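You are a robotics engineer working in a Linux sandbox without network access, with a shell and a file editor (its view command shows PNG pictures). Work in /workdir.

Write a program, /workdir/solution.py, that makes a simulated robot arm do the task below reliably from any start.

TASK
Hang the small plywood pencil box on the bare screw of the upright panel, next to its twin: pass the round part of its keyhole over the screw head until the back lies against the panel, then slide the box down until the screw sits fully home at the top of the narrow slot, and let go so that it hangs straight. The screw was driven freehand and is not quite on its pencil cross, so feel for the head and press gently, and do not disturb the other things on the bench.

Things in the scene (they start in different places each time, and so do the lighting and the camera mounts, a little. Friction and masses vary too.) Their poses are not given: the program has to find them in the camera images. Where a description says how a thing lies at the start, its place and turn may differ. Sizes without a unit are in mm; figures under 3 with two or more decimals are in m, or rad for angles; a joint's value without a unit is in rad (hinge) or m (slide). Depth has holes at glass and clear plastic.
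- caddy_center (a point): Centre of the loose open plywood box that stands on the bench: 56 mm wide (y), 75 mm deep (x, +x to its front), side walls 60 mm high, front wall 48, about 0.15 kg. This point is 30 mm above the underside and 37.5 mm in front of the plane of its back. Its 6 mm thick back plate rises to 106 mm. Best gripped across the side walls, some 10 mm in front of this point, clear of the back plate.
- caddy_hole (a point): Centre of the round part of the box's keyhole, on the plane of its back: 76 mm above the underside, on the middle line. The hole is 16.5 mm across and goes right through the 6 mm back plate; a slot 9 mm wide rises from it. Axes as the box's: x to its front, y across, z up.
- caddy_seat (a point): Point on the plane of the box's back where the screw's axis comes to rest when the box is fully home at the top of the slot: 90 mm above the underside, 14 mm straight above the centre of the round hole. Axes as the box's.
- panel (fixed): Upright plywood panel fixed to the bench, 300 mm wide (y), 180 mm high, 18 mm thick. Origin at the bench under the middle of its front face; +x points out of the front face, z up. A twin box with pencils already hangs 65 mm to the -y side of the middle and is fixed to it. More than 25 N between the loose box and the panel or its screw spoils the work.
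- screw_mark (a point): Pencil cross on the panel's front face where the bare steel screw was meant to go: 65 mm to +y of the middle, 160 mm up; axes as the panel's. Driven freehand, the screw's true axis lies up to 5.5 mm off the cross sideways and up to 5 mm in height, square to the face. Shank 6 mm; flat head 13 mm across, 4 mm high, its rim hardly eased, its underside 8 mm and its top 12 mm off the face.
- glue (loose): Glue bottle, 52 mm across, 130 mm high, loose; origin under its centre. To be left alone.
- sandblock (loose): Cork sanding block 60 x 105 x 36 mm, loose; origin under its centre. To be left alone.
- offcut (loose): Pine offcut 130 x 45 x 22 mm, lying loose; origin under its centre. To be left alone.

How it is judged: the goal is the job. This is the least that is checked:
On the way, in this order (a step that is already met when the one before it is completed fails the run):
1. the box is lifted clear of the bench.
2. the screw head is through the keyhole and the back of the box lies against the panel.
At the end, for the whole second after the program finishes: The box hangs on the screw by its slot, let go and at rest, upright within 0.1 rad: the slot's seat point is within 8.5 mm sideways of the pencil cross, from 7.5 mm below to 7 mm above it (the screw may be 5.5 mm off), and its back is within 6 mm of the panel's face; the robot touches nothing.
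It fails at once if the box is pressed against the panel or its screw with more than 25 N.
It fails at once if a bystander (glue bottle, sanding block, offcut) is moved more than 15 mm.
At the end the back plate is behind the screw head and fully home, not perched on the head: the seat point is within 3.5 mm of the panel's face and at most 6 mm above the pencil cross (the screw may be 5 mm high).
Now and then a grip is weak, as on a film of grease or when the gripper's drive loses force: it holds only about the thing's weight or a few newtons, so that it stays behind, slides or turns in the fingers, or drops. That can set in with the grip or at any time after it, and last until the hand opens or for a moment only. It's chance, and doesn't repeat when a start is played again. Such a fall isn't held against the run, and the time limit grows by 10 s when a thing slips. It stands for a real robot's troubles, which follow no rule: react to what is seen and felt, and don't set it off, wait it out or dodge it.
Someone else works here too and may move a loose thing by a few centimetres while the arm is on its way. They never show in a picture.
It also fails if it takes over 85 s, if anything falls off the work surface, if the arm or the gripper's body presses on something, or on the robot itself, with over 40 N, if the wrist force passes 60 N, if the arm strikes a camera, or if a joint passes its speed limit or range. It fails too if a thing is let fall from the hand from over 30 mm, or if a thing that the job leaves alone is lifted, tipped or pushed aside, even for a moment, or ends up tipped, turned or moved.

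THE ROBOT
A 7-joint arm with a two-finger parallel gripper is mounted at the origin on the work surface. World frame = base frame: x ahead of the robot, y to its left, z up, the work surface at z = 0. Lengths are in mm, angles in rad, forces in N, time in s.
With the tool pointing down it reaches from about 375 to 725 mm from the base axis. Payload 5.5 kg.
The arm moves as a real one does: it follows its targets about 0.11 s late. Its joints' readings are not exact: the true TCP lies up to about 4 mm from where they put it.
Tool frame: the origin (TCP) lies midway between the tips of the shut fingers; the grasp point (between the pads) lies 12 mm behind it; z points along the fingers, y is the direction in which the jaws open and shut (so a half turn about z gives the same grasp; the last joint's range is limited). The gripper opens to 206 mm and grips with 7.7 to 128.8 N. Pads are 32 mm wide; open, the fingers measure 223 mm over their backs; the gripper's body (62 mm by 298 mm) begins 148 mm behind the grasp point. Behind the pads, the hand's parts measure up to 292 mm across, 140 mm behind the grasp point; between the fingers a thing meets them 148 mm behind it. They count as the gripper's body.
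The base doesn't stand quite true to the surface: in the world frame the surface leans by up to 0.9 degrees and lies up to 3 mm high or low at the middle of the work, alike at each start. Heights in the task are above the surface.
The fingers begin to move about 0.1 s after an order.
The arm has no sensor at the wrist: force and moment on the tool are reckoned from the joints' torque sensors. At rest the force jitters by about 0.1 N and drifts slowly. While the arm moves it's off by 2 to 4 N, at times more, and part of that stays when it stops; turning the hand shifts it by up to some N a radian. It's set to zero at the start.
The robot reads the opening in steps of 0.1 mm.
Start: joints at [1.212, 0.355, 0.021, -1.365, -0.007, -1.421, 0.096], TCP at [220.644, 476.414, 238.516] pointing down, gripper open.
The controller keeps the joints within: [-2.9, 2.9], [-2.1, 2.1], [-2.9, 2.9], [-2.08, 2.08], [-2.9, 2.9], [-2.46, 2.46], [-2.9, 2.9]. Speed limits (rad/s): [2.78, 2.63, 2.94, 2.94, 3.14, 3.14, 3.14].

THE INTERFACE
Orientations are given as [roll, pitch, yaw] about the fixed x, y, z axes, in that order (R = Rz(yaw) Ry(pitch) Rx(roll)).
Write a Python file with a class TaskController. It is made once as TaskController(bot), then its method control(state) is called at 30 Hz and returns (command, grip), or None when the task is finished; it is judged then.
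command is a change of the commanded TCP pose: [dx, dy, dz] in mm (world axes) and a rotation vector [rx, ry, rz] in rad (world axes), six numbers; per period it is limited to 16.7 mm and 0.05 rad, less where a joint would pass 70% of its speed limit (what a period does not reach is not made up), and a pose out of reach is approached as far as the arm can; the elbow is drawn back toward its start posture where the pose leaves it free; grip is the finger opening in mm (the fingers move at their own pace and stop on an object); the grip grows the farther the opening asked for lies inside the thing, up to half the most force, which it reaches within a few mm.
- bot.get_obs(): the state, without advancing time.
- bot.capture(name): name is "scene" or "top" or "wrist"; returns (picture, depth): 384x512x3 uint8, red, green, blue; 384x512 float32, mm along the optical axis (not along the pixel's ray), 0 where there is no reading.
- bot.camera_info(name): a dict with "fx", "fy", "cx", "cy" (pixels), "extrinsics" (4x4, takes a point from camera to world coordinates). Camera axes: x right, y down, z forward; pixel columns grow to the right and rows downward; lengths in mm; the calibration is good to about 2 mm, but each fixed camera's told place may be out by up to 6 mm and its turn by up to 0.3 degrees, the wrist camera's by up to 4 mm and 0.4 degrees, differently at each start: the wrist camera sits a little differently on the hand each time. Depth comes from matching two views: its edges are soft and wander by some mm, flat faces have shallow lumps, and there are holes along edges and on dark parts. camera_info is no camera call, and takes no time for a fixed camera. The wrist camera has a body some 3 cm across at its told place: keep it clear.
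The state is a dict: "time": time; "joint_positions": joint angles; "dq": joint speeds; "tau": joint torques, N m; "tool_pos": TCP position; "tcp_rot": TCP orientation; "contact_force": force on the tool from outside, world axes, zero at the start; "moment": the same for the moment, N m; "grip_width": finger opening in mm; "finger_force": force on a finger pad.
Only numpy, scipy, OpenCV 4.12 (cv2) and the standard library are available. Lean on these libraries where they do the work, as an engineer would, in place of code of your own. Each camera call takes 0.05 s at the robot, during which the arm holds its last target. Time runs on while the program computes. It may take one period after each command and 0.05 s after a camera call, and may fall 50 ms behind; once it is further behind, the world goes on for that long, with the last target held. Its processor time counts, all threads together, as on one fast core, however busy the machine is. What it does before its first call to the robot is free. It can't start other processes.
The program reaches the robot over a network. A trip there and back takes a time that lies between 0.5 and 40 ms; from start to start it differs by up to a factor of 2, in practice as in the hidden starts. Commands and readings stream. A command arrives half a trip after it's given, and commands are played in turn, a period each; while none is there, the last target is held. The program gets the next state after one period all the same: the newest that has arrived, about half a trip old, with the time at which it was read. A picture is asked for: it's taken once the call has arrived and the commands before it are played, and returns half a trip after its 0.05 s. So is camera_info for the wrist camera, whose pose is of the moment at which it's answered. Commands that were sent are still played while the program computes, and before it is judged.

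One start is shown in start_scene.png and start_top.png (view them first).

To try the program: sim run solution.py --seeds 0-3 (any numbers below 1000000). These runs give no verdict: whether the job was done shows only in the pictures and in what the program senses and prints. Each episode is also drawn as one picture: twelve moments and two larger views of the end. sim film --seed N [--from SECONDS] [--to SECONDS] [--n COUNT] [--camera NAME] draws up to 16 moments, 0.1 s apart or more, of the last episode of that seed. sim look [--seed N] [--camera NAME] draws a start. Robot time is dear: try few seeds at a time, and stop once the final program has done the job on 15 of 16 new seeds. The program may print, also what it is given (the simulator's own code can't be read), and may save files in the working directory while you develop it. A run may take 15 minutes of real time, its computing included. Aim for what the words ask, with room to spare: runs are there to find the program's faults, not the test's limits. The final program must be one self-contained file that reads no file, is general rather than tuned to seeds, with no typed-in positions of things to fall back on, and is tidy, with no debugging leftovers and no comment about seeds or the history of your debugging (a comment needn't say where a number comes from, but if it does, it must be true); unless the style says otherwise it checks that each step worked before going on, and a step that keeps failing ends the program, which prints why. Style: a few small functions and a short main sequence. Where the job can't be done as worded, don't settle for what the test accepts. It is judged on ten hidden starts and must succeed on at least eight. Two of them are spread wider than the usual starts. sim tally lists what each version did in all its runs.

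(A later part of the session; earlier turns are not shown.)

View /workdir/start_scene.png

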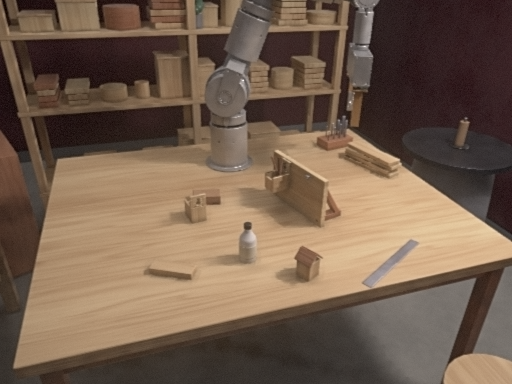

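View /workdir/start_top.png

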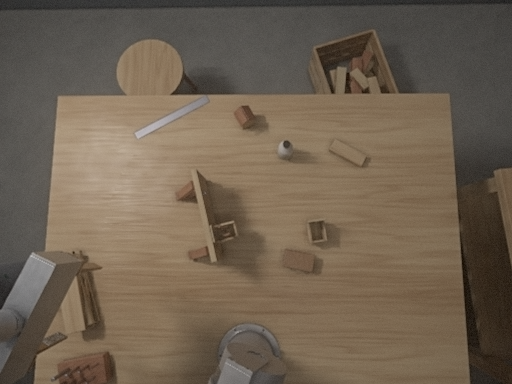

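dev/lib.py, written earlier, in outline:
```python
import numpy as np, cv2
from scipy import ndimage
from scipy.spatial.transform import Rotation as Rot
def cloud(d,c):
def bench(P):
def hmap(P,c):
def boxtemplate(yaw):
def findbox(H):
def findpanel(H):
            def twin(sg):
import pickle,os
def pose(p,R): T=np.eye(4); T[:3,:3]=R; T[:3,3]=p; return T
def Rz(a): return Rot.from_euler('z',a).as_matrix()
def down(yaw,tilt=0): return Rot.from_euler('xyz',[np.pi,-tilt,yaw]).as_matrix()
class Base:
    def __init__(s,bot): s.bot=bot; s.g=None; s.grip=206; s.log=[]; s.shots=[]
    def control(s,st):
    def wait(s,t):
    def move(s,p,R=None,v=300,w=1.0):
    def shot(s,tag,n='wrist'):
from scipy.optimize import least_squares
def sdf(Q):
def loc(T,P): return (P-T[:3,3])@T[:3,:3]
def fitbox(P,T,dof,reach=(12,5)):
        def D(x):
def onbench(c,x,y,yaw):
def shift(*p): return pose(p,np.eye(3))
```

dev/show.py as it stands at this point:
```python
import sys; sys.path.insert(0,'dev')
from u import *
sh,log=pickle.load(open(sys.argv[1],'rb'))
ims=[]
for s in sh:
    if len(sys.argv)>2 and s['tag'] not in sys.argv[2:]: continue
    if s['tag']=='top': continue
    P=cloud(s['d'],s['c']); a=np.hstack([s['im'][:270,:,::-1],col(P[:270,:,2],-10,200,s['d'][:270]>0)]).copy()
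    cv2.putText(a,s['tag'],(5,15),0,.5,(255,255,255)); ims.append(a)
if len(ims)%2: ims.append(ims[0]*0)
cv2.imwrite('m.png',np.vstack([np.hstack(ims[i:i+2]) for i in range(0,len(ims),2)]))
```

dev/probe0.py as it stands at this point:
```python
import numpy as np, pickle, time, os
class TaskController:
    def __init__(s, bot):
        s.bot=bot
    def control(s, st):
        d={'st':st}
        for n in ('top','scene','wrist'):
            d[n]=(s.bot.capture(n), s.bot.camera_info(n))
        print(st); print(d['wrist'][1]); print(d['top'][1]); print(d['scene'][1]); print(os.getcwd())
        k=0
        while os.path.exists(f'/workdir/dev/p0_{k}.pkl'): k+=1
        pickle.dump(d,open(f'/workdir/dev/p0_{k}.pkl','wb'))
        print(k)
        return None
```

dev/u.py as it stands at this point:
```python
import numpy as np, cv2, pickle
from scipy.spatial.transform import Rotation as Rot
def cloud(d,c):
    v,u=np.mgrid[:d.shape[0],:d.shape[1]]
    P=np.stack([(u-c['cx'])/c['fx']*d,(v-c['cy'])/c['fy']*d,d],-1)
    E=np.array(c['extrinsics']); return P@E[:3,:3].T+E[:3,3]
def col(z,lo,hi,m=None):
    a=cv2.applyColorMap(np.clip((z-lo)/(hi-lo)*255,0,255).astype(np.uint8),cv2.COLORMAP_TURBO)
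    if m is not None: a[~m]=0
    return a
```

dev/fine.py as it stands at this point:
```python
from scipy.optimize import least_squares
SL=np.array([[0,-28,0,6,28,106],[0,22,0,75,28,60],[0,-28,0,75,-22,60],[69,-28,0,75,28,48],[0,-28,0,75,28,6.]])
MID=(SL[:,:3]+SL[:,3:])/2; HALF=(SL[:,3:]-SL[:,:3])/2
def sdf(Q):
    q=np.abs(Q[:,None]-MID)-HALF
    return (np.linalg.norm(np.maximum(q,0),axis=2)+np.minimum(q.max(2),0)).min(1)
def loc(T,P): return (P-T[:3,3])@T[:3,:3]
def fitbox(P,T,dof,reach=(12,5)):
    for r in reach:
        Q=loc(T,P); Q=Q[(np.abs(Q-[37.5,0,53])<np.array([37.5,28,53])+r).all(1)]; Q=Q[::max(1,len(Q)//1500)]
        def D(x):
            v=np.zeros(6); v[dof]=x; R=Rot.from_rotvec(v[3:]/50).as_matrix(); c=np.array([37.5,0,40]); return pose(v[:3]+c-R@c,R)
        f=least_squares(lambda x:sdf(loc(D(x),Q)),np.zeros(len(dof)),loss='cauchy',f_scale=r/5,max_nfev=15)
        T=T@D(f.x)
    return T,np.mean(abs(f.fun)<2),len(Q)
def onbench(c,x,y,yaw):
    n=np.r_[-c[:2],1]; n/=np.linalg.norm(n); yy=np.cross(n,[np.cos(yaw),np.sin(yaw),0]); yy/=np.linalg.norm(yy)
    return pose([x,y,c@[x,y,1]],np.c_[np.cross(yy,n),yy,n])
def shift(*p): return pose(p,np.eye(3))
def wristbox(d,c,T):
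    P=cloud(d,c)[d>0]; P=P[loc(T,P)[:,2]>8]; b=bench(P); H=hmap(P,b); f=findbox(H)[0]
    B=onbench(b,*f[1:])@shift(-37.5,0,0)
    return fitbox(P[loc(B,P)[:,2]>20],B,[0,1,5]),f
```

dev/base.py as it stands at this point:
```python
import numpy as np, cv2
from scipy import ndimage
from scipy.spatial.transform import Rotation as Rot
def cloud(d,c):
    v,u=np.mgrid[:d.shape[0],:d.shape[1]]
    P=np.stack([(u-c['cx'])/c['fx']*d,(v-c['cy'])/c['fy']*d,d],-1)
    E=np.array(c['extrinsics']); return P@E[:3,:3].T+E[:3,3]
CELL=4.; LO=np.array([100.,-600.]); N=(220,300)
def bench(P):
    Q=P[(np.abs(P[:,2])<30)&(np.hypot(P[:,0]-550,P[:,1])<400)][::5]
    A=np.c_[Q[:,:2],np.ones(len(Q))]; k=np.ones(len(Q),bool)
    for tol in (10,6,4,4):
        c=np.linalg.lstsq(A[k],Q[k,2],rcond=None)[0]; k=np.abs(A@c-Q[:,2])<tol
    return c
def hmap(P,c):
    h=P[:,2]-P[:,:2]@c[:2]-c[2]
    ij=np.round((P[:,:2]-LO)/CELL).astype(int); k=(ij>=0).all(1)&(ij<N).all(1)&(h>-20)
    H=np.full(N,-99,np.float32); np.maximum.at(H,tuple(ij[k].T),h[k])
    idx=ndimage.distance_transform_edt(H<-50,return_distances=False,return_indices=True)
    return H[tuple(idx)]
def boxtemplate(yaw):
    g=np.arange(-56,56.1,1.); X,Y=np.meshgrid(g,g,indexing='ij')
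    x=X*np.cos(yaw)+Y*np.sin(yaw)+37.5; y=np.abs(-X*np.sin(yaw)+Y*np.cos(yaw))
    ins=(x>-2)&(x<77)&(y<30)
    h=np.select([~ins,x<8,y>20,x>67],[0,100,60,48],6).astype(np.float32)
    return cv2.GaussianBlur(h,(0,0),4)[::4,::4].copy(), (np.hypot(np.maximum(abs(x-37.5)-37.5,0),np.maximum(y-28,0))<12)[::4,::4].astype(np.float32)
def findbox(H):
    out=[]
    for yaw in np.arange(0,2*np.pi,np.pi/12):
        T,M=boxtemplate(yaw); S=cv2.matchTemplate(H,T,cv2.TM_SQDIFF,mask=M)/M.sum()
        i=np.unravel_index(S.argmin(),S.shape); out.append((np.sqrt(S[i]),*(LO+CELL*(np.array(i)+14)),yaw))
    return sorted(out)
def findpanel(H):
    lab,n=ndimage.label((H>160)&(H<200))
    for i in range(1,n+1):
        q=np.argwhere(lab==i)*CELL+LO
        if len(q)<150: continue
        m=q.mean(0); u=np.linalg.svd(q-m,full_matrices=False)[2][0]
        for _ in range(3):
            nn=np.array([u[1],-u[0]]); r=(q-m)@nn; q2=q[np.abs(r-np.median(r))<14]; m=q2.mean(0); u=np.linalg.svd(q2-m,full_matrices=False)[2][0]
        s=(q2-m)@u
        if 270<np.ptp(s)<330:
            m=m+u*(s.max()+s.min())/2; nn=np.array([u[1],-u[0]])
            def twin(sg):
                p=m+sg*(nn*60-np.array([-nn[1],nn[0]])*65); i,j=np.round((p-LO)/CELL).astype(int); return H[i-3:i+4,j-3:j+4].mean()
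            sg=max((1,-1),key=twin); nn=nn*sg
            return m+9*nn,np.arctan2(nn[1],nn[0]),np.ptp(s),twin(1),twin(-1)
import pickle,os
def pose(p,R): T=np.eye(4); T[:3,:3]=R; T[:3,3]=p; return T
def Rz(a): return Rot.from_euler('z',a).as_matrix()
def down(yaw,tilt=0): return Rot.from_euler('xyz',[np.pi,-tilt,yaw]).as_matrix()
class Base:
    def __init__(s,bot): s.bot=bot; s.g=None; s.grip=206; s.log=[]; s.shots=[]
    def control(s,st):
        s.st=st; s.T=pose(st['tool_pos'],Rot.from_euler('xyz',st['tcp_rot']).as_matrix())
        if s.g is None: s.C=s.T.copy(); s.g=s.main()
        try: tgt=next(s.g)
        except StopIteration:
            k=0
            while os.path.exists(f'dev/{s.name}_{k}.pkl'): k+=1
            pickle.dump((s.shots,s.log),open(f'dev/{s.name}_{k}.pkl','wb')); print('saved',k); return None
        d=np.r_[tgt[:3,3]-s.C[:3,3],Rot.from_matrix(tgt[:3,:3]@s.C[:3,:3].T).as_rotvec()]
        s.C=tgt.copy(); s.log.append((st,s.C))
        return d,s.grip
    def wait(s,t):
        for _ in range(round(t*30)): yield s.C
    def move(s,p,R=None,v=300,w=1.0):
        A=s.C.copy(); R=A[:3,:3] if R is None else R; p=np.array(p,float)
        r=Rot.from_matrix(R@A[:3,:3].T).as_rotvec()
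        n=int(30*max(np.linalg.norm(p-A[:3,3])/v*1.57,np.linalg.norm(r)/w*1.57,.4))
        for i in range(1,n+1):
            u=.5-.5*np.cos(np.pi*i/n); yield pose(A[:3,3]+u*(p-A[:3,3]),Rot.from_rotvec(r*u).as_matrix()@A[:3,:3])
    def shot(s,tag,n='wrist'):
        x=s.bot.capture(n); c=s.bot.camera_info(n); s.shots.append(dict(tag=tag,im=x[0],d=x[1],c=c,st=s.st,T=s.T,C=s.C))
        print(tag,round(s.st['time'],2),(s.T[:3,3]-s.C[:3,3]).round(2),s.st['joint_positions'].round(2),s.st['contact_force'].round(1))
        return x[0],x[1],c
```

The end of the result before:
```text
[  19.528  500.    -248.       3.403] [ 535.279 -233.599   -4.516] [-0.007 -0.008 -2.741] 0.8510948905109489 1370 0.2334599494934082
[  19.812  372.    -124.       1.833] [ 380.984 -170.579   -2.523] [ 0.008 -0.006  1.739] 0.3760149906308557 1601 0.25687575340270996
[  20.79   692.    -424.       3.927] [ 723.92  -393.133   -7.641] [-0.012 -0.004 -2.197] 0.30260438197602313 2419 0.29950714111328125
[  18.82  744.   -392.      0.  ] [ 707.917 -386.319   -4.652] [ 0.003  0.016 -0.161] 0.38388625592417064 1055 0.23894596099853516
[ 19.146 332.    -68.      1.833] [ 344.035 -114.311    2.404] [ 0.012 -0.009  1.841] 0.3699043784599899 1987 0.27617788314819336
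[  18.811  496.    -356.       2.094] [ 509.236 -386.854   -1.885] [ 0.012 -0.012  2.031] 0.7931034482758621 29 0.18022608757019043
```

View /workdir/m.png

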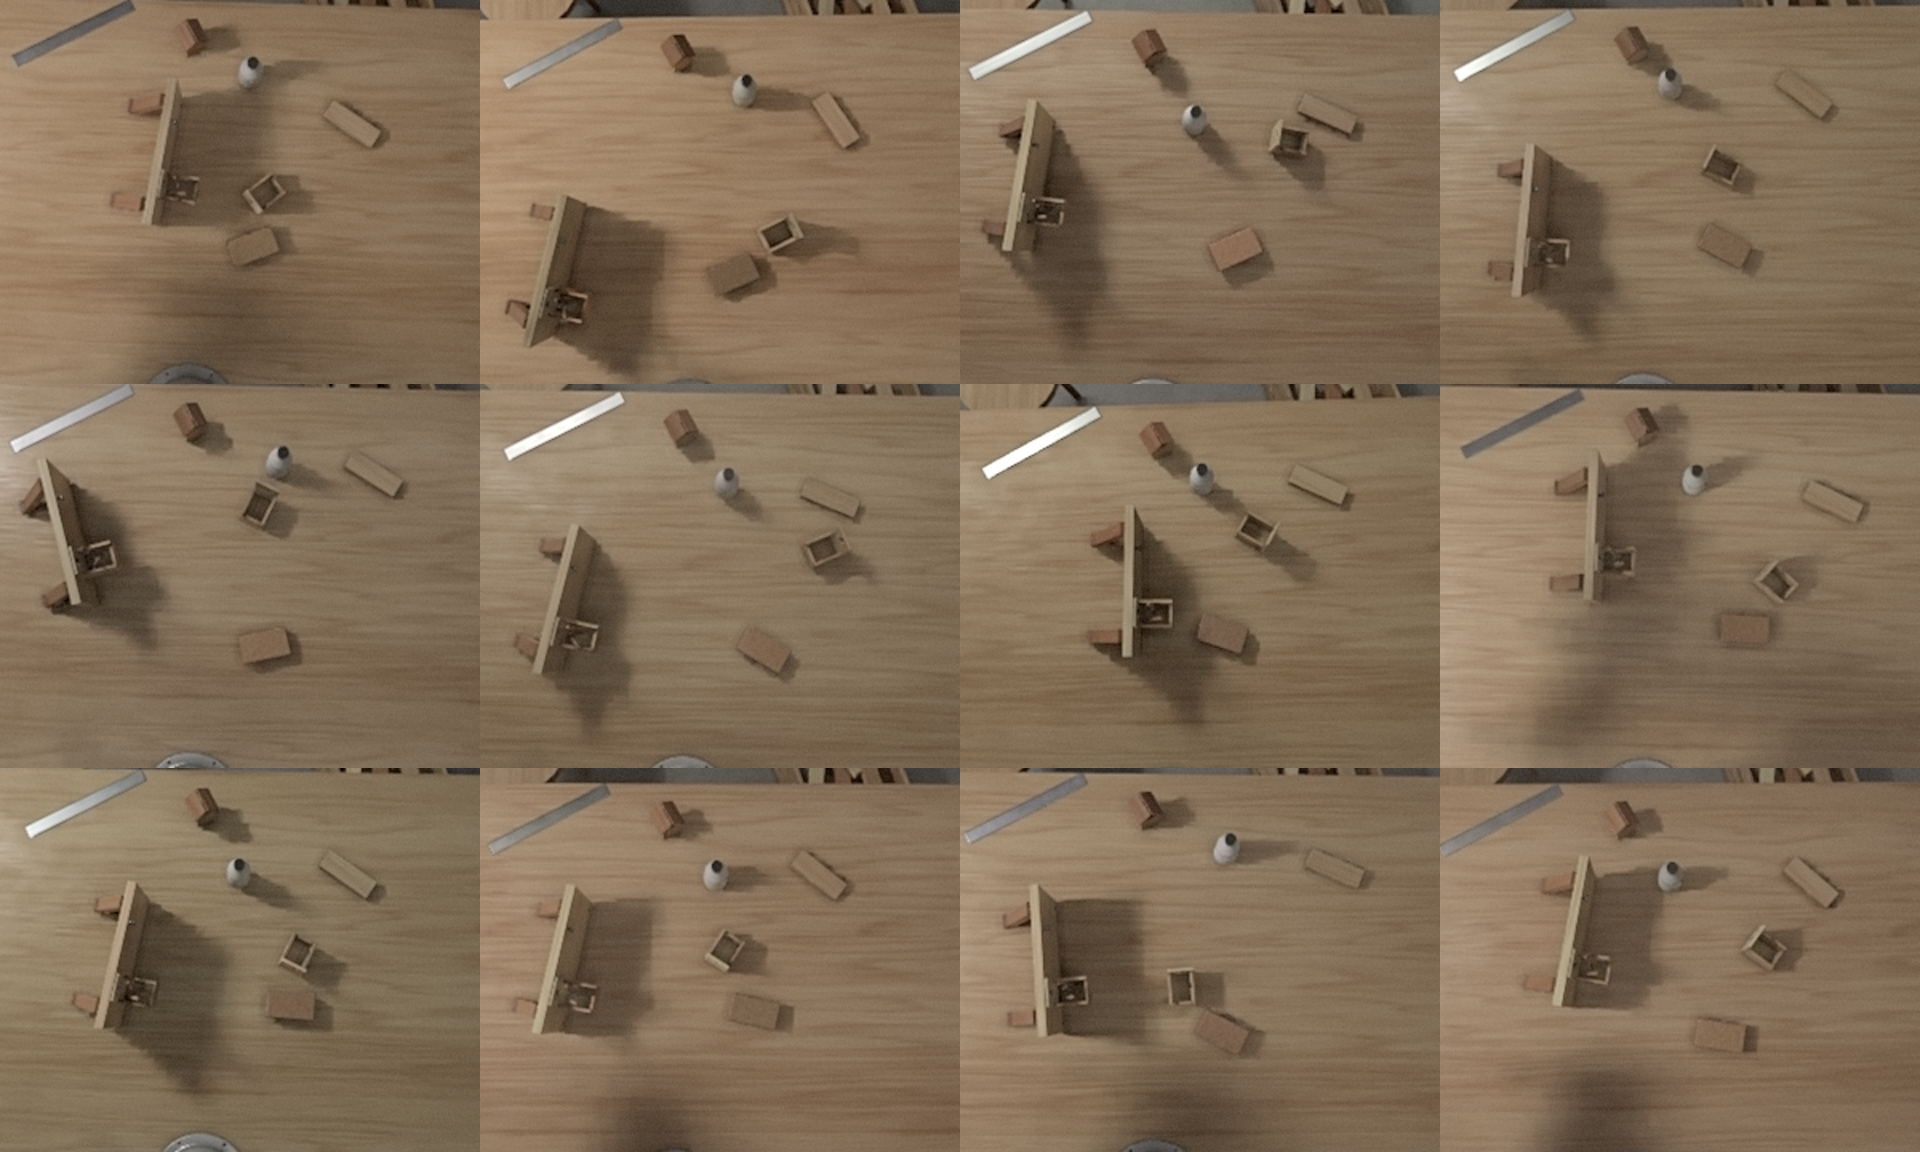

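```bash
cd /workdir; cat >> dev/fine.py <<'E'
def findbox(H):
    hi=ndimage.uniform_filter(ndimage.maximum_filter(H,3),3); 
    cells=np.argwhere((H<35)&(ndimage.grey_closing(H,17)-H>15))
    t=np.array([-1,0,1.]); one=np.ones(3)
    parts=np.array([np.c_[-34.5*one,16*t],np.c_[34.5*one,16*t],np.c_[22*t,25*one],np.c_[22*t,-25*one],np.c_[12*t,0*t]])
    out=[]
    for yaw in np.arange(0,2*np.pi,np.pi/18):
        o=np.round(parts@Rz(yaw)[:2,:2].T/CELL).astype(int)
        ij=np.clip(cells[:,None,None]+o,0,np.array(N)-1)
        w=hi[ij[:,:4,:,0],ij[:,:4,:,1]].mean(2); fl=H[ij[:,4,:,0],ij[:,4,:,1]].mean(1)
        sc=np.minimum(w.min(1),50)-fl+.15*(np.minimum(w,[106,48,60,60]).sum(1)+np.minimum(w[:,0],106)-w[:,1])-.3*np.maximum(w-[110,65,75,75],0).sum(1)
        i=sc.argmax(); out.append((sc[i],*(LO+CELL*cells[i]),yaw))
    return sorted(out)[::-1]
E
cat dev/base.py dev/fine.py > dev/lib.py
python3 -c "
import sys,time; sys.path.insert(0,'dev')
from lib import *
np.set_printoptions(precision=3,suppress=True)
for k in (3,0,1,2):
    D=pickle.load(open(f'dev/p0_{k}.pkl','rb'))
    (im,d),c=D['top']; t=time.time(); P=cloud(d,c)[d>0]; b=bench(P); H=hmap(P,b); f=findbox(H); print(np.array(f[0]),time.time()-t)
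    i,j=((np.array(f[0][1:3])-LO)/CELL).astype(int); H[i-13:i+14,j-13:j+14]=0; print('   2nd',np.array(findbox(H)[0]))
for k in (0,1):
  sh,log=pickle.load(open(f'dev/p1_{k}.pkl','rb'))
  for s in sh[-3:]:
    t=time.time(); (B,q,n),f=wristbox(s['d'],s['c'],s['T']); print(np.array(f),B[:3,3],Rot.from_matrix(B[:3,:3]).as_euler('xyz'),q,n,time.time()-t)
  s=sh[1]; P=cloud(s['d'],s['c'])[s['d']>0]; print(np.sort(P[P[:,2]<240][:,2])[[-1,-20,-50,-100]])
"
```

```text
[ 95.512 360.    556.      2.269] 0.05280470848083496
   2nd [ 81.261 180.    524.      1.047]
[ 96.093 264.    552.      2.269] 0.041227102279663086
   2nd [  77.833  568.    -292.       2.967]
[100.198 344.    560.      3.665] 0.04509329795837402
   2nd [ 92.611 260.    548.      2.618]
[ 98.347 344.    564.      0.873] 0.040181636810302734
   2nd [ 95.674 176.    536.      0.524]
[  97.019  436.    -224.       4.363] [ 446.977 -193.627   -3.486] [-0.011  0.001 -1.736] 0.5668202764976958 217 0.07386016845703125
[  92.629  500.    -248.       3.491] [ 536.072 -232.182   -4.212] [-0.008 -0.007 -2.717] 0.9071729957805907 1896 0.09845662117004395
[  92.396  500.    -248.       3.316] [ 534.36  -233.06    -4.824] [-0.008 -0.009 -2.729] 0.9125536480686696 1864 0.10614490509033203
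[239.408 233.096 217.504 190.379]
[  92.546  400.    -200.       4.538] [ 407.69  -163.722    1.046] [-0.016 -0.001 -1.944] 0.8261904761904761 1260 0.0980832576751709
[  91.951  392.    -200.       4.363] [ 408.467 -162.784    1.248] [-0.015 -0.    -1.939] 0.9249278152069298 2078 0.08972620964050293
[  92.038  400.    -200.       4.538] [ 406.031 -163.489    0.881] [-0.017 -0.001 -1.926] 0.8806413301662708 1684 0.10955166816711426
[239.459 229.378 197.348 189.575]
```

```bash
cd /workdir; sed -i 's/-.3\*np.maximum(w-\[110,65,75,75\],0).sum(1)/-2*np.maximum(w-[112,70,80,80],0).sum(1)/; s/P=P\[loc(T,P)\[:,2\]>8\]/L=loc(T,P); P=P[(L[:,2]>12)]/' dev/fine.py; cat dev/base.py dev/fine.py > dev/lib.py
cat dev/lib.py > dev/probe2.py; cat >> dev/probe2.py <<'E'
class TaskController(Base):
    name='p2'
    def lin(s,dv,t,fmax=99):
        f0=s.st['contact_force']
        for i in range(int(t*30)):
            if np.linalg.norm(s.st['contact_force']-f0)>fmax: print('contact',s.st['time']); return
            yield shift(*(np.array(dv)/30))@s.C
    def main(s):
        im,d,c=s.shot('top','top'); P=cloud(d,c)[d>0]; bn=bench(P); H=hmap(P,bn); o,a=findpanel(H)[:2]; H[:,250:]=0; b=findbox(H)[0]
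        print(o,a,b)
        Pn=onbench(bn,*o,a); W=lambda x,y,z: (Pn@[x,y,z,1])[:3]
        F=np.diag([-1.,1,-1])
        yield from s.move(s.C[:3,3]+[0,0,30])
        yield from s.move(W(100,30,260),down(a+np.pi)); 
        yield from s.move(W(110,65,90),down(a+np.pi,.5)); s.grip=80; yield from s.wait(1.5); s.shot('tilt');s.shot('tilt');s.shot('tilt')
        yield from s.move(W(130,65,170),down(a+np.pi));
        B=onbench(bn,*b[1:])@shift(-37.5,0,0)
        yield from s.move((B@[70,0,140,1])[:3],B[:3,:3]@F); yield from s.wait(1); im,d,c=s.shot('box')
        (B,q,n),f=wristbox(d,c,s.T); print(B[:3,3],q,n)
        yield from s.move((B@[47.5,0,120,1])[:3],B[:3,:3]@F); yield from s.wait(.5); im,d,c=s.shot('box2')
        (B,q,n),f=wristbox(d,c,s.T); print(B[:3,3],q,n)
        yield from s.move((B@[47.5,0,30,1])[:3],B[:3,:3]@F,v=100); yield from s.wait(1); s.shot('pre')
        s.grip=40; yield from s.wait(1); s.shot('grip'); print(s.st['grip_width'],s.st['finger_force'])
        yield from s.move(s.C[:3,3]+[0,0,120],v=150); yield from s.wait(.5); s.shot('lift')
        yield from s.move(W(120,65,150),Pn[:3,:3]@F); 
        yield from s.move(W(47.5+30,65,114),v=100); yield from s.wait(2); s.shot('front');s.shot('front');s.shot('front')
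        yield from s.move(W(47.5+30,65,84),v=50); yield from s.wait(1); s.shot('low');s.shot('low')
        yield from s.move(W(47.5+24,65,134),v=50); yield from s.wait(1); s.shot('hi')
        yield from s.lin(-Pn[:3,0]*6,5,8); yield from s.wait(1.5); s.shot('touch')
        yield from s.lin(Pn[:3,0]*6,1.5); yield from s.wait(1); s.shot('off')
        yield from s.lin(Pn[:3,1]*5,1); yield from s.wait(1);yield from s.lin(Pn[:3,2]*5,1); yield from s.wait(1)
        yield from s.lin(-Pn[:3,1]*5,1); yield from s.wait(1);yield from s.lin(-Pn[:3,2]*5,1); yield from s.wait(1)
        s.shots.append(dict(tag='top',Pn=Pn))
E
sim run dev/probe2.py --seeds 2; python3 dev/show.py dev/p2_0.pkl box2 pre grip lift front low hi touch
```

View /workdir/m.png

```text
seed 2: stopped at 7.26 s: the force at the wrist passed 60 N (7.26 s, 0.05 s of it while the program computed)
  peaks (forces smoothed over 0.04 s; joint_speed as a share of its limit): {'wrist_N': 60.26, 'joint_speed': 0.43}
  printed:
    top 0.0 [0. 0. 0.] [ 1.21  0.36  0.02 -1.37 -0.01 -1.42  0.1 ] [0. 0. 0.]
    [515.99825987 233.28119988] -1.7554200291531803 (np.float64(65.41704502105713), np.float64(376.0), np.float64(356.0), np.float64(4.71238898038469))
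    tilt 5.31 [0.21 0.37 0.43] [-0.19  0.52  0.08 -1.6   0.54 -1.05 -1.79] [1.9 0.6 1.5]
    tilt 5.31 [0.21 0.37 0.43] [-0.19  0.52  0.08 -1.6   0.54 -1.05 -1.79] [1.9 0.6 1.5]
    tilt 5.31 [0.21 0.37 0.43] [-0.19  0.52  0.08 -1.6   0.54 -1.05 -1.79] [1.9 0.6 1.5]
seed 2 drawn, picture: /workdir/pics/film_7_2.png
1 run
Traceback (most recent call last):
  File "/workdir/dev/show.py", line 3, in <module>
    sh,log=pickle.load(open(sys.argv[1],'rb'))
                       ~~~~^^^^^^^^^^^^^^^^^^
FileNotFoundError: [Errno 2] No such file or directory: 'dev/p2_0.pkl'
```

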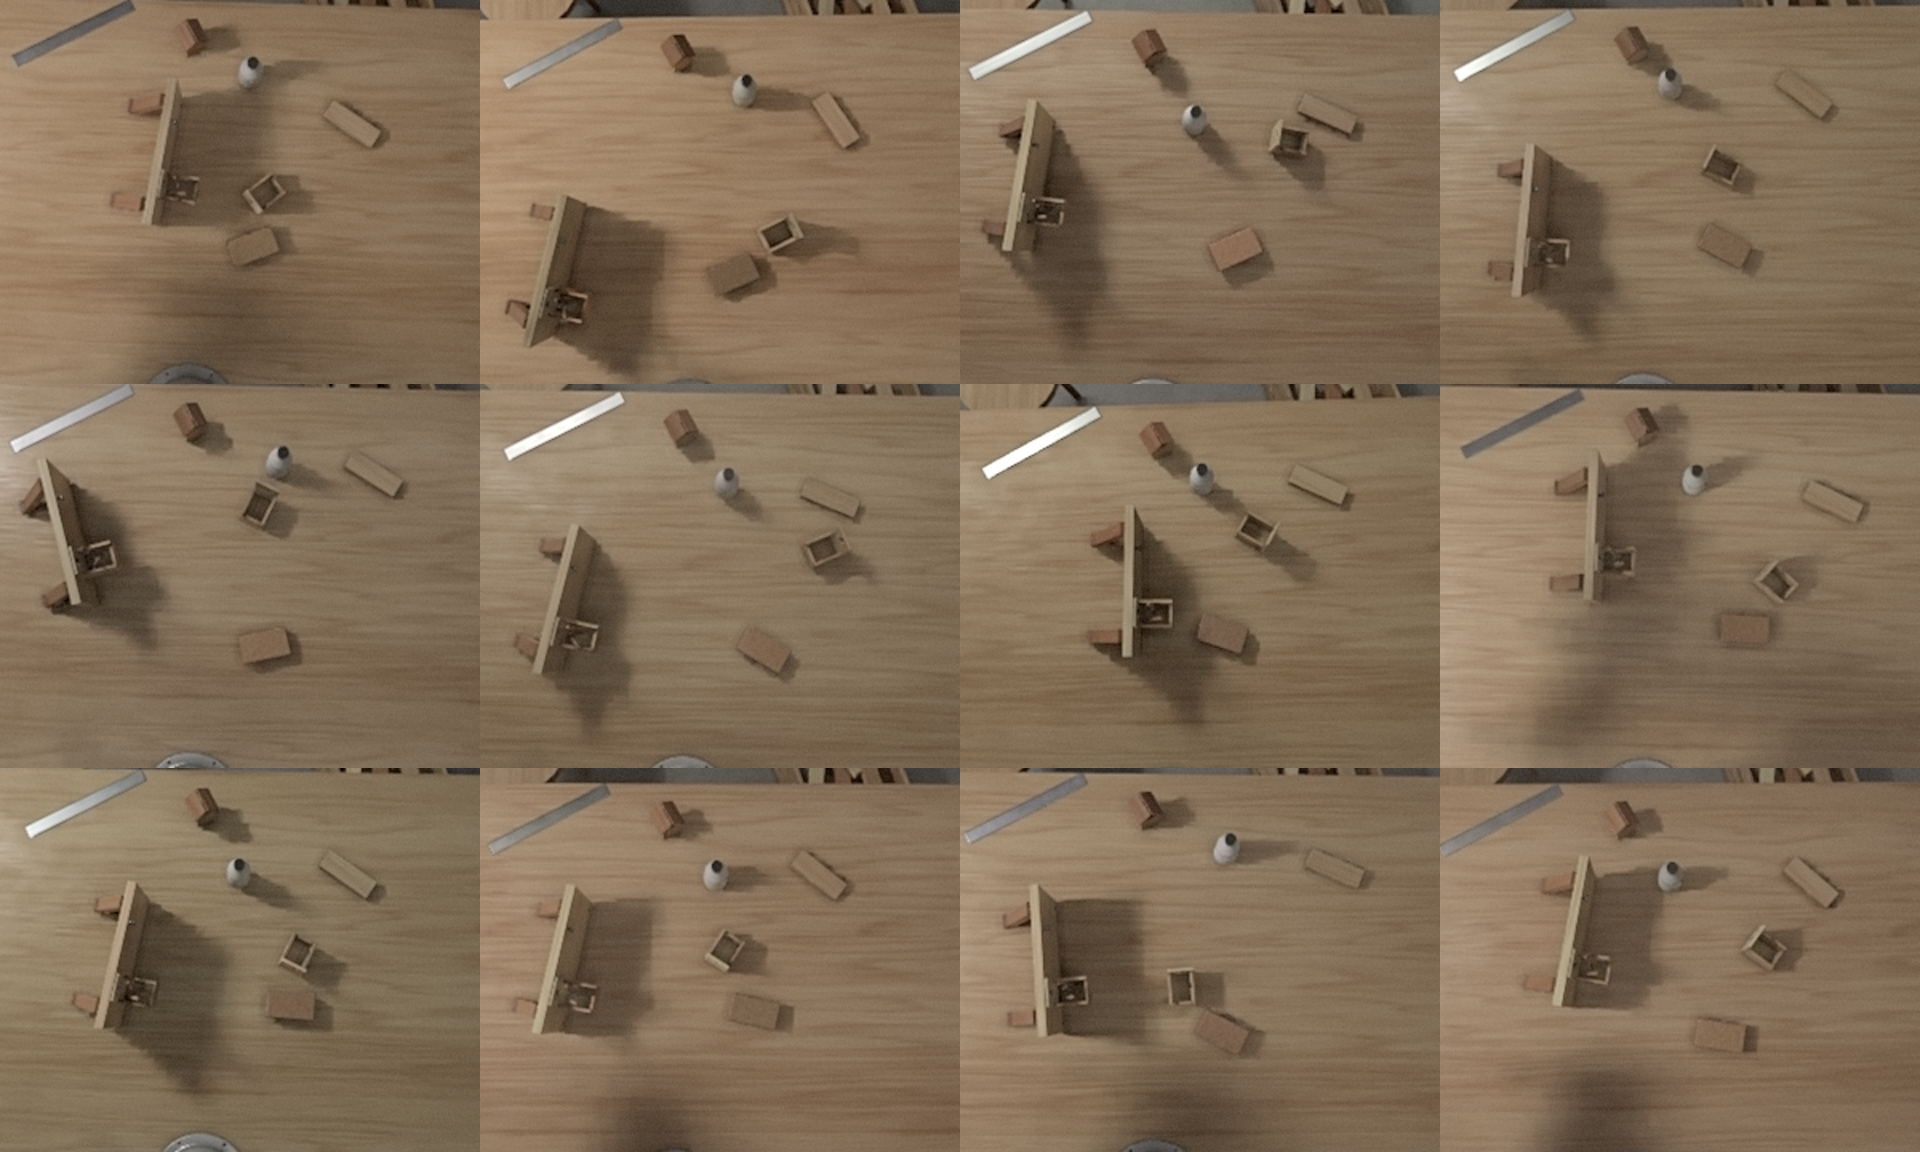

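```bash
cd /workdir; sed -i 's/cells=np.argwhere((H<35)&(ndimage.grey_closing(H,17)-H>15))/cells=np.argwhere((H<35)\&(ndimage.grey_closing(H,17)-H>15)\&(ndimage.maximum_filter(H,41)<215))/' dev/fine.py; cat dev/base.py dev/fine.py > dev/lib.py
python3 -c "
import sys,time; sys.path.insert(0,'dev')
from lib import *
np.set_printoptions(precision=3,suppress=True)
for k in (3,0,1,2):
    D=pickle.load(open(f'dev/p0_{k}.pkl','rb'))
    (im,d),c=D['top']; t=time.time(); P=cloud(d,c)[d>0]; b=bench(P); H=hmap(P,b); f=findbox(H); print(np.array(f[0]),time.time()-t)
    i,j=((np.array(f[0][1:3])-LO)/CELL).astype(int); H[i-13:i+14,j-13:j+14]=0; print('   2nd',np.array(findbox(H)[0]))
for k in (0,1):
  sh,log=pickle.load(open(f'dev/p1_{k}.pkl','rb'))
  for s in sh[-3:]:
    t=time.time(); (B,q,n),f=wristbox(s['d'],s['c'],s['T']); print(np.array(f),B[:3,3],Rot.from_matrix(B[:3,:3]).as_euler('xyz'),q,n,time.time()-t)
"
```

```text
[  67.349  696.    -132.       3.142] 0.04508566856384277
   2nd [ 52.405 624.    248.      2.793]
[  77.833  568.    -292.       2.967] 0.03836560249328613
   2nd [ 54.708 632.    316.      3.316]
[  62.311  500.    -232.       3.142] 0.03878974914550781
   2nd [ 54.957 592.    296.      2.793]
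[  71.807  416.    -224.       4.538] 0.03438568115234375
   2nd [ 54.669 428.    252.      0.349]
[  96.934  436.    -224.       4.363] [ 446.977 -193.627   -3.486] [-0.011  0.001 -1.736] 0.5668202764976958 217 0.06737232208251953
[  92.629  500.    -248.       3.491] [ 536.072 -232.182   -4.212] [-0.008 -0.007 -2.717] 0.9071729957805907 1896 0.10075902938842773
[  92.396  500.    -248.       3.316] [ 534.36  -233.06    -4.824] [-0.008 -0.009 -2.729] 0.9125536480686696 1864 0.10926961898803711
[  92.546  400.    -200.       4.538] [ 407.69  -163.722    1.046] [-0.016 -0.001 -1.944] 0.8261904761904761 1260 0.09971499443054199
[  91.951  392.    -200.       4.363] [ 408.467 -162.784    1.248] [-0.015 -0.    -1.939] 0.9249278152069298 2078 0.091217041015625
[  92.038  400.    -200.       4.538] [ 406.031 -163.489    0.881] [-0.017 -0.001 -1.926] 0.8806413301662708 1684 0.10973501205444336
```

```bash
cd /workdir; cat > dev/probe0.py <<'E'
import numpy as np, pickle, os
class TaskController:
    def __init__(s, bot): s.bot=bot
    def control(s, st):
        d={'st':st,'top':(s.bot.capture('top'), s.bot.camera_info('top'))}
        pickle.dump(d,open(f'/workdir/dev/top_{abs(hash(str(d["top"][1])))%10**6}.pkl','wb'))
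E
sim run dev/probe0.py --seeds 10-21 | tail -1
cat > dev/a2.py <<'E'
import sys,time,glob; sys.path.insert(0,'dev')
from lib import *
from u import col
np.set_printoptions(precision=2,suppress=True)
def tmpl(yaw):
    g=np.arange(-60,60.1,1.); X,Y=np.meshgrid(g,g,indexing='ij')
    x=X*np.cos(yaw)+Y*np.sin(yaw)+37.5; y=np.abs(-X*np.sin(yaw)+Y*np.cos(yaw))
    ins=(x>-3)&(x<78)&(y<31)
    h=np.select([~ins,x<9,y>19,x>66],[0,90,60,48],6).astype(np.float32)
    return cv2.GaussianBlur(h,(0,0),4)[::4,::4].copy(), (np.hypot(np.maximum(abs(x-37.5)-37.5,0),np.maximum(y-28,0))<16)[::4,::4].astype(np.float32)
TT=[(y,*tmpl(y)) for y in np.arange(0,2*np.pi,np.pi/12)]
def hmap2(P,c):
    h=P[:,2]-P[:,:2]@c[:2]-c[2]
    ij=np.round((P[:,:2]-LO)/CELL).astype(int); k=(ij>=0).all(1)&(ij<N).all(1)&(h>-20)
    H=np.full(N,-99,np.float32); np.maximum.at(H,tuple(ij[k].T),h[k])
    idx=ndimage.distance_transform_edt(H<-50,return_distances=False,return_indices=True)
    return H[tuple(idx)]
def fb(H):
    out=[]; hollow=(ndimage.grey_closing(H,15)-H)
    for yaw,T,M in TT:
        S=np.sqrt(np.maximum(cv2.matchTemplate(H,T,cv2.TM_SQDIFF,mask=M)/M.sum(),0))+0.5*np.maximum(ndimage.uniform_filter(H,3)-10,0)[15:-15,15:-15]
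        i=np.unravel_index(S.argmin(),S.shape); out.append((S[i],*(LO+CELL*(np.array(i)+15)),yaw))
    return sorted(out)
ims=[]
for f in sorted(glob.glob('dev/p0_*.pkl')+glob.glob('dev/top_*.pkl')):
    (im,d),c=pickle.load(open(f,'rb'))['top']; P=cloud(d,c)[d>0]; b=bench(P); H=hmap2(P,b); r=fb(H)[0]; pn=findpanel(H)
    i,j=((np.array(r[1:3])-LO)/CELL).astype(int); v=col(H,-10,120); cv2.arrowedLine(v,(j,i),(int(j+15*np.sin(r[3])),int(i+15*np.cos(r[3]))),(255,255,255))
    H[i-13:i+14,j-13:j+14]=0; print(np.array(r),np.array(fb(H)[0]),pn[0],np.array(pn[1:]))
    ims.append(cv2.resize(v[40:200,30:260],None,fx=2,fy=2))
cv2.imwrite('m.png',np.vstack([np.hstack(ims[i:i+4]) for i in range(0,16,4)]))
E
python3 dev/a2.py
```

View /workdir/m.png

```text
12 run
[  18.47  568.   -288.      2.62] [  23.31  676.   -456.      5.24] [592.83 229.85] [ -1.24 311.27  99.01   4.69]
[  13.18  500.   -236.      3.67] [  23.94  760.   -380.      0.  ] [516.   233.28] [ -1.76 297.32  86.03  14.27]
[  12.56  412.   -228.      4.19] [  22.89  756.   -392.      0.  ] [505.28 189.35] [ -1.45 291.67  91.24  10.06]
[ 12.53 660.   -80.     1.57] [  23.77  720.   -428.      4.71] [536.04 194.59] [ -1.78 295.65  85.73  17.28]
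[  14.4   416.   -208.      2.09] [  23.58  672.   -368.      0.  ] [344.16 263.24] [ -1.78 292.74  97.31  18.94]
[  11.99  508.   -208.      5.76] [  23.62  736.   -308.      0.  ] [480.95 166.36] [ -1.76 295.69  89.36  15.26]
[  19.17  572.   -312.      1.83] [  23.73  712.   -332.      0.  ] [439.26 248.99] [ -1.75 298.74  83.31  17.13]
[  12.71  548.   -292.      4.19] [  23.66  680.   -392.      1.57] [577.79 109.  ] [ -1.74 292.64  94.54  -1.06]
[  19.01  652.   -132.      2.62] [  23.92  704.   -400.      3.4 ] [565.09 262.2 ] [ -1.29 294.51 107.07   8.15]
[  14.3  492.  -160.     5.5] [  22.85  696.   -340.      0.  ] [562.53  54.14] [ -1.72 299.84  97.15   2.41]
[  12.43  548.   -104.      5.76] [  23.93  752.   -324.      0.  ] [515.95 228.8 ] [ -1.75 297.31  88.11  24.45]
[  12.67  568.   -176.      4.19] [  23.29  408.   -132.      1.31] [451.35 219.25] [ -1.63 297.15  88.41  16.74]
[  13.24  632.   -296.      4.45] [  23.76  716.   -420.      0.  ] [533.84 255.55] [ -1.7  297.65  82.3   22.18]
[ 13.63 440.   -68.     3.14] [  22.64  312.   -216.      4.45] [494.77 209.43] [ -1.48 294.77  88.6    9.66]
[  12.48  624.   -212.      1.05] [  23.3  752.  -368.     0. ] [503.77  57.27] [ -1.58 304.14  98.08  -3.55]
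[  11.25  488.   -280.      3.93] [  23.75  388.   -268.      4.71] [598.02 103.52] [ -1.57 308.03  92.52   0.5 ]
```

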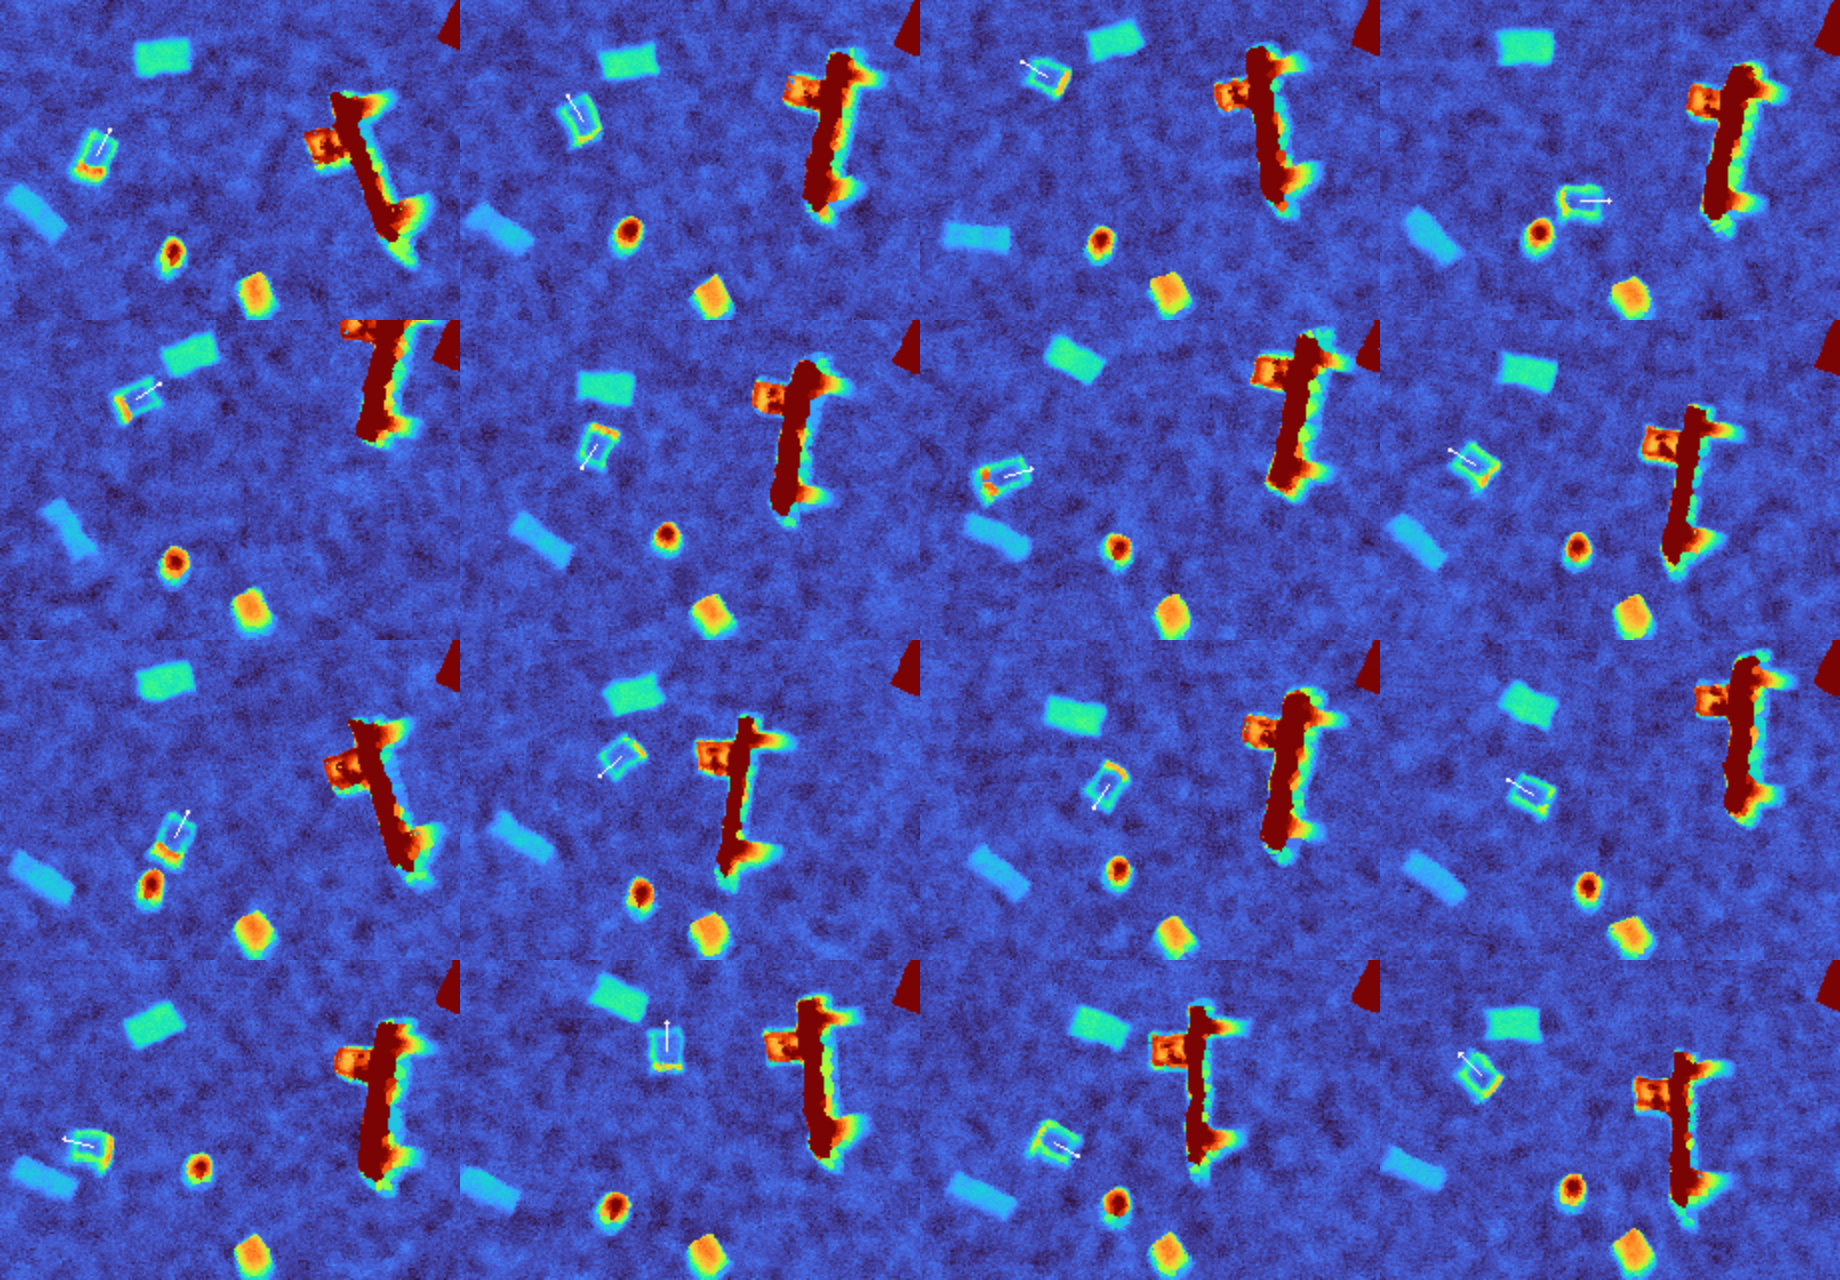

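```bash
cd /workdir; cat >> dev/fine.py <<'E'
def tmpl(yaw):
    g=np.arange(-60,60.1,1.); X,Y=np.meshgrid(g,g,indexing='ij')
    x=X*np.cos(yaw)+Y*np.sin(yaw)+37.5; y=np.abs(-X*np.sin(yaw)+Y*np.cos(yaw))
    ins=(x>-3)&(x<78)&(y<31)
    h=np.select([~ins,x<9,y>19,x>66],[0,90,60,48],6).astype(np.float32)
    return cv2.GaussianBlur(h,(0,0),4)[::4,::4].copy(), (np.hypot(np.maximum(abs(x-37.5)-37.5,0),np.maximum(y-28,0))<16)[::4,::4].astype(np.float32)
TT=[(y,*tmpl(y)) for y in np.arange(0,2*np.pi,np.pi/12)]
def findbox(H):
    out=[]; pen=(0.5*np.maximum(ndimage.uniform_filter(H,3)-10,0)+.5*np.maximum(45-ndimage.maximum_filter(H,21),0))[15:-15,15:-15]
    for yaw,T,M in TT:
        S=np.sqrt(np.maximum(cv2.matchTemplate(H,T,cv2.TM_SQDIFF,mask=M)/M.sum(),0))+pen
        i=np.unravel_index(S.argmin(),S.shape); out.append((S[i],*(LO+CELL*(np.array(i)+15)),yaw))
    return sorted(out)
def wristbox(d,c,T):
    P=cloud(d,c); hand=ndimage.binary_dilation((loc(T,P)[...,2]<12)&(d>0),iterations=4); P=P[(d>0)&~hand]; b=bench(P); H=cv2.GaussianBlur(hmap(P,b),(0,0),1); f=findbox(H)[0]
    B=onbench(b,*f[1:])@shift(-37.5,0,0)
    return fitbox(P[loc(B,P)[:,2]>20],B,[0,1,5]),f
E
cat dev/base.py dev/fine.py > dev/lib.py
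python3 -c "
import sys,time; sys.path.insert(0,'dev')
from lib import *
np.set_printoptions(precision=3,suppress=True)
for k in (0,1):
  sh,log=pickle.load(open(f'dev/p1_{k}.pkl','rb'))
  for s in sh[-3:]:
    t=time.time(); (B,q,n),f=wristbox(s['d'],s['c'],s['T']); print(np.array(f),B[:3,3],Rot.from_matrix(B[:3,:3]).as_euler('xyz'),q,n,time.time()-t)
"
sed -n '/^class TaskController/,$p' dev/probe2.py | sed 's/H\[:,250:\]=0; //' > dev/t.txt; cat dev/lib.py dev/t.txt > dev/probe2.py
sed -i 's/        try: tgt=next(s.g)/        try:\n            if np.linalg.norm(st["contact_force"])>22: print("guard"); raise StopIteration\n            tgt=next(s.g)/' dev/probe2.py
```

```text
[  11.497  500.    -248.       3.403] [ 535.283 -233.597   -4.524] [-0.007 -0.008 -2.741] 0.8518248175182481 1370 0.23601341247558594
[  13.858  504.    -248.       3.665] [ 536.078 -232.182   -4.216] [-0.008 -0.007 -2.717] 0.9071729957805907 1896 0.22019481658935547
[  12.949  500.    -248.       3.403] [ 534.363 -233.05    -4.831] [-0.008 -0.009 -2.729] 0.9130434782608695 1863 0.22588300704956055
[   9.541  392.    -200.       4.451] [ 407.688 -163.712    1.035] [-0.016 -0.001 -1.944] 0.8269841269841269 1260 0.21068525314331055
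[  16.658  396.    -196.       4.451] [ 408.468 -162.78     1.246] [-0.015  0.    -1.939] 0.9254090471607315 2078 0.2121751308441162
[   8.5    392.    -200.       4.451] [ 406.032 -163.476    0.866] [-0.017 -0.001 -1.926] 0.8876270173341303 1673 0.2139124870300293
```

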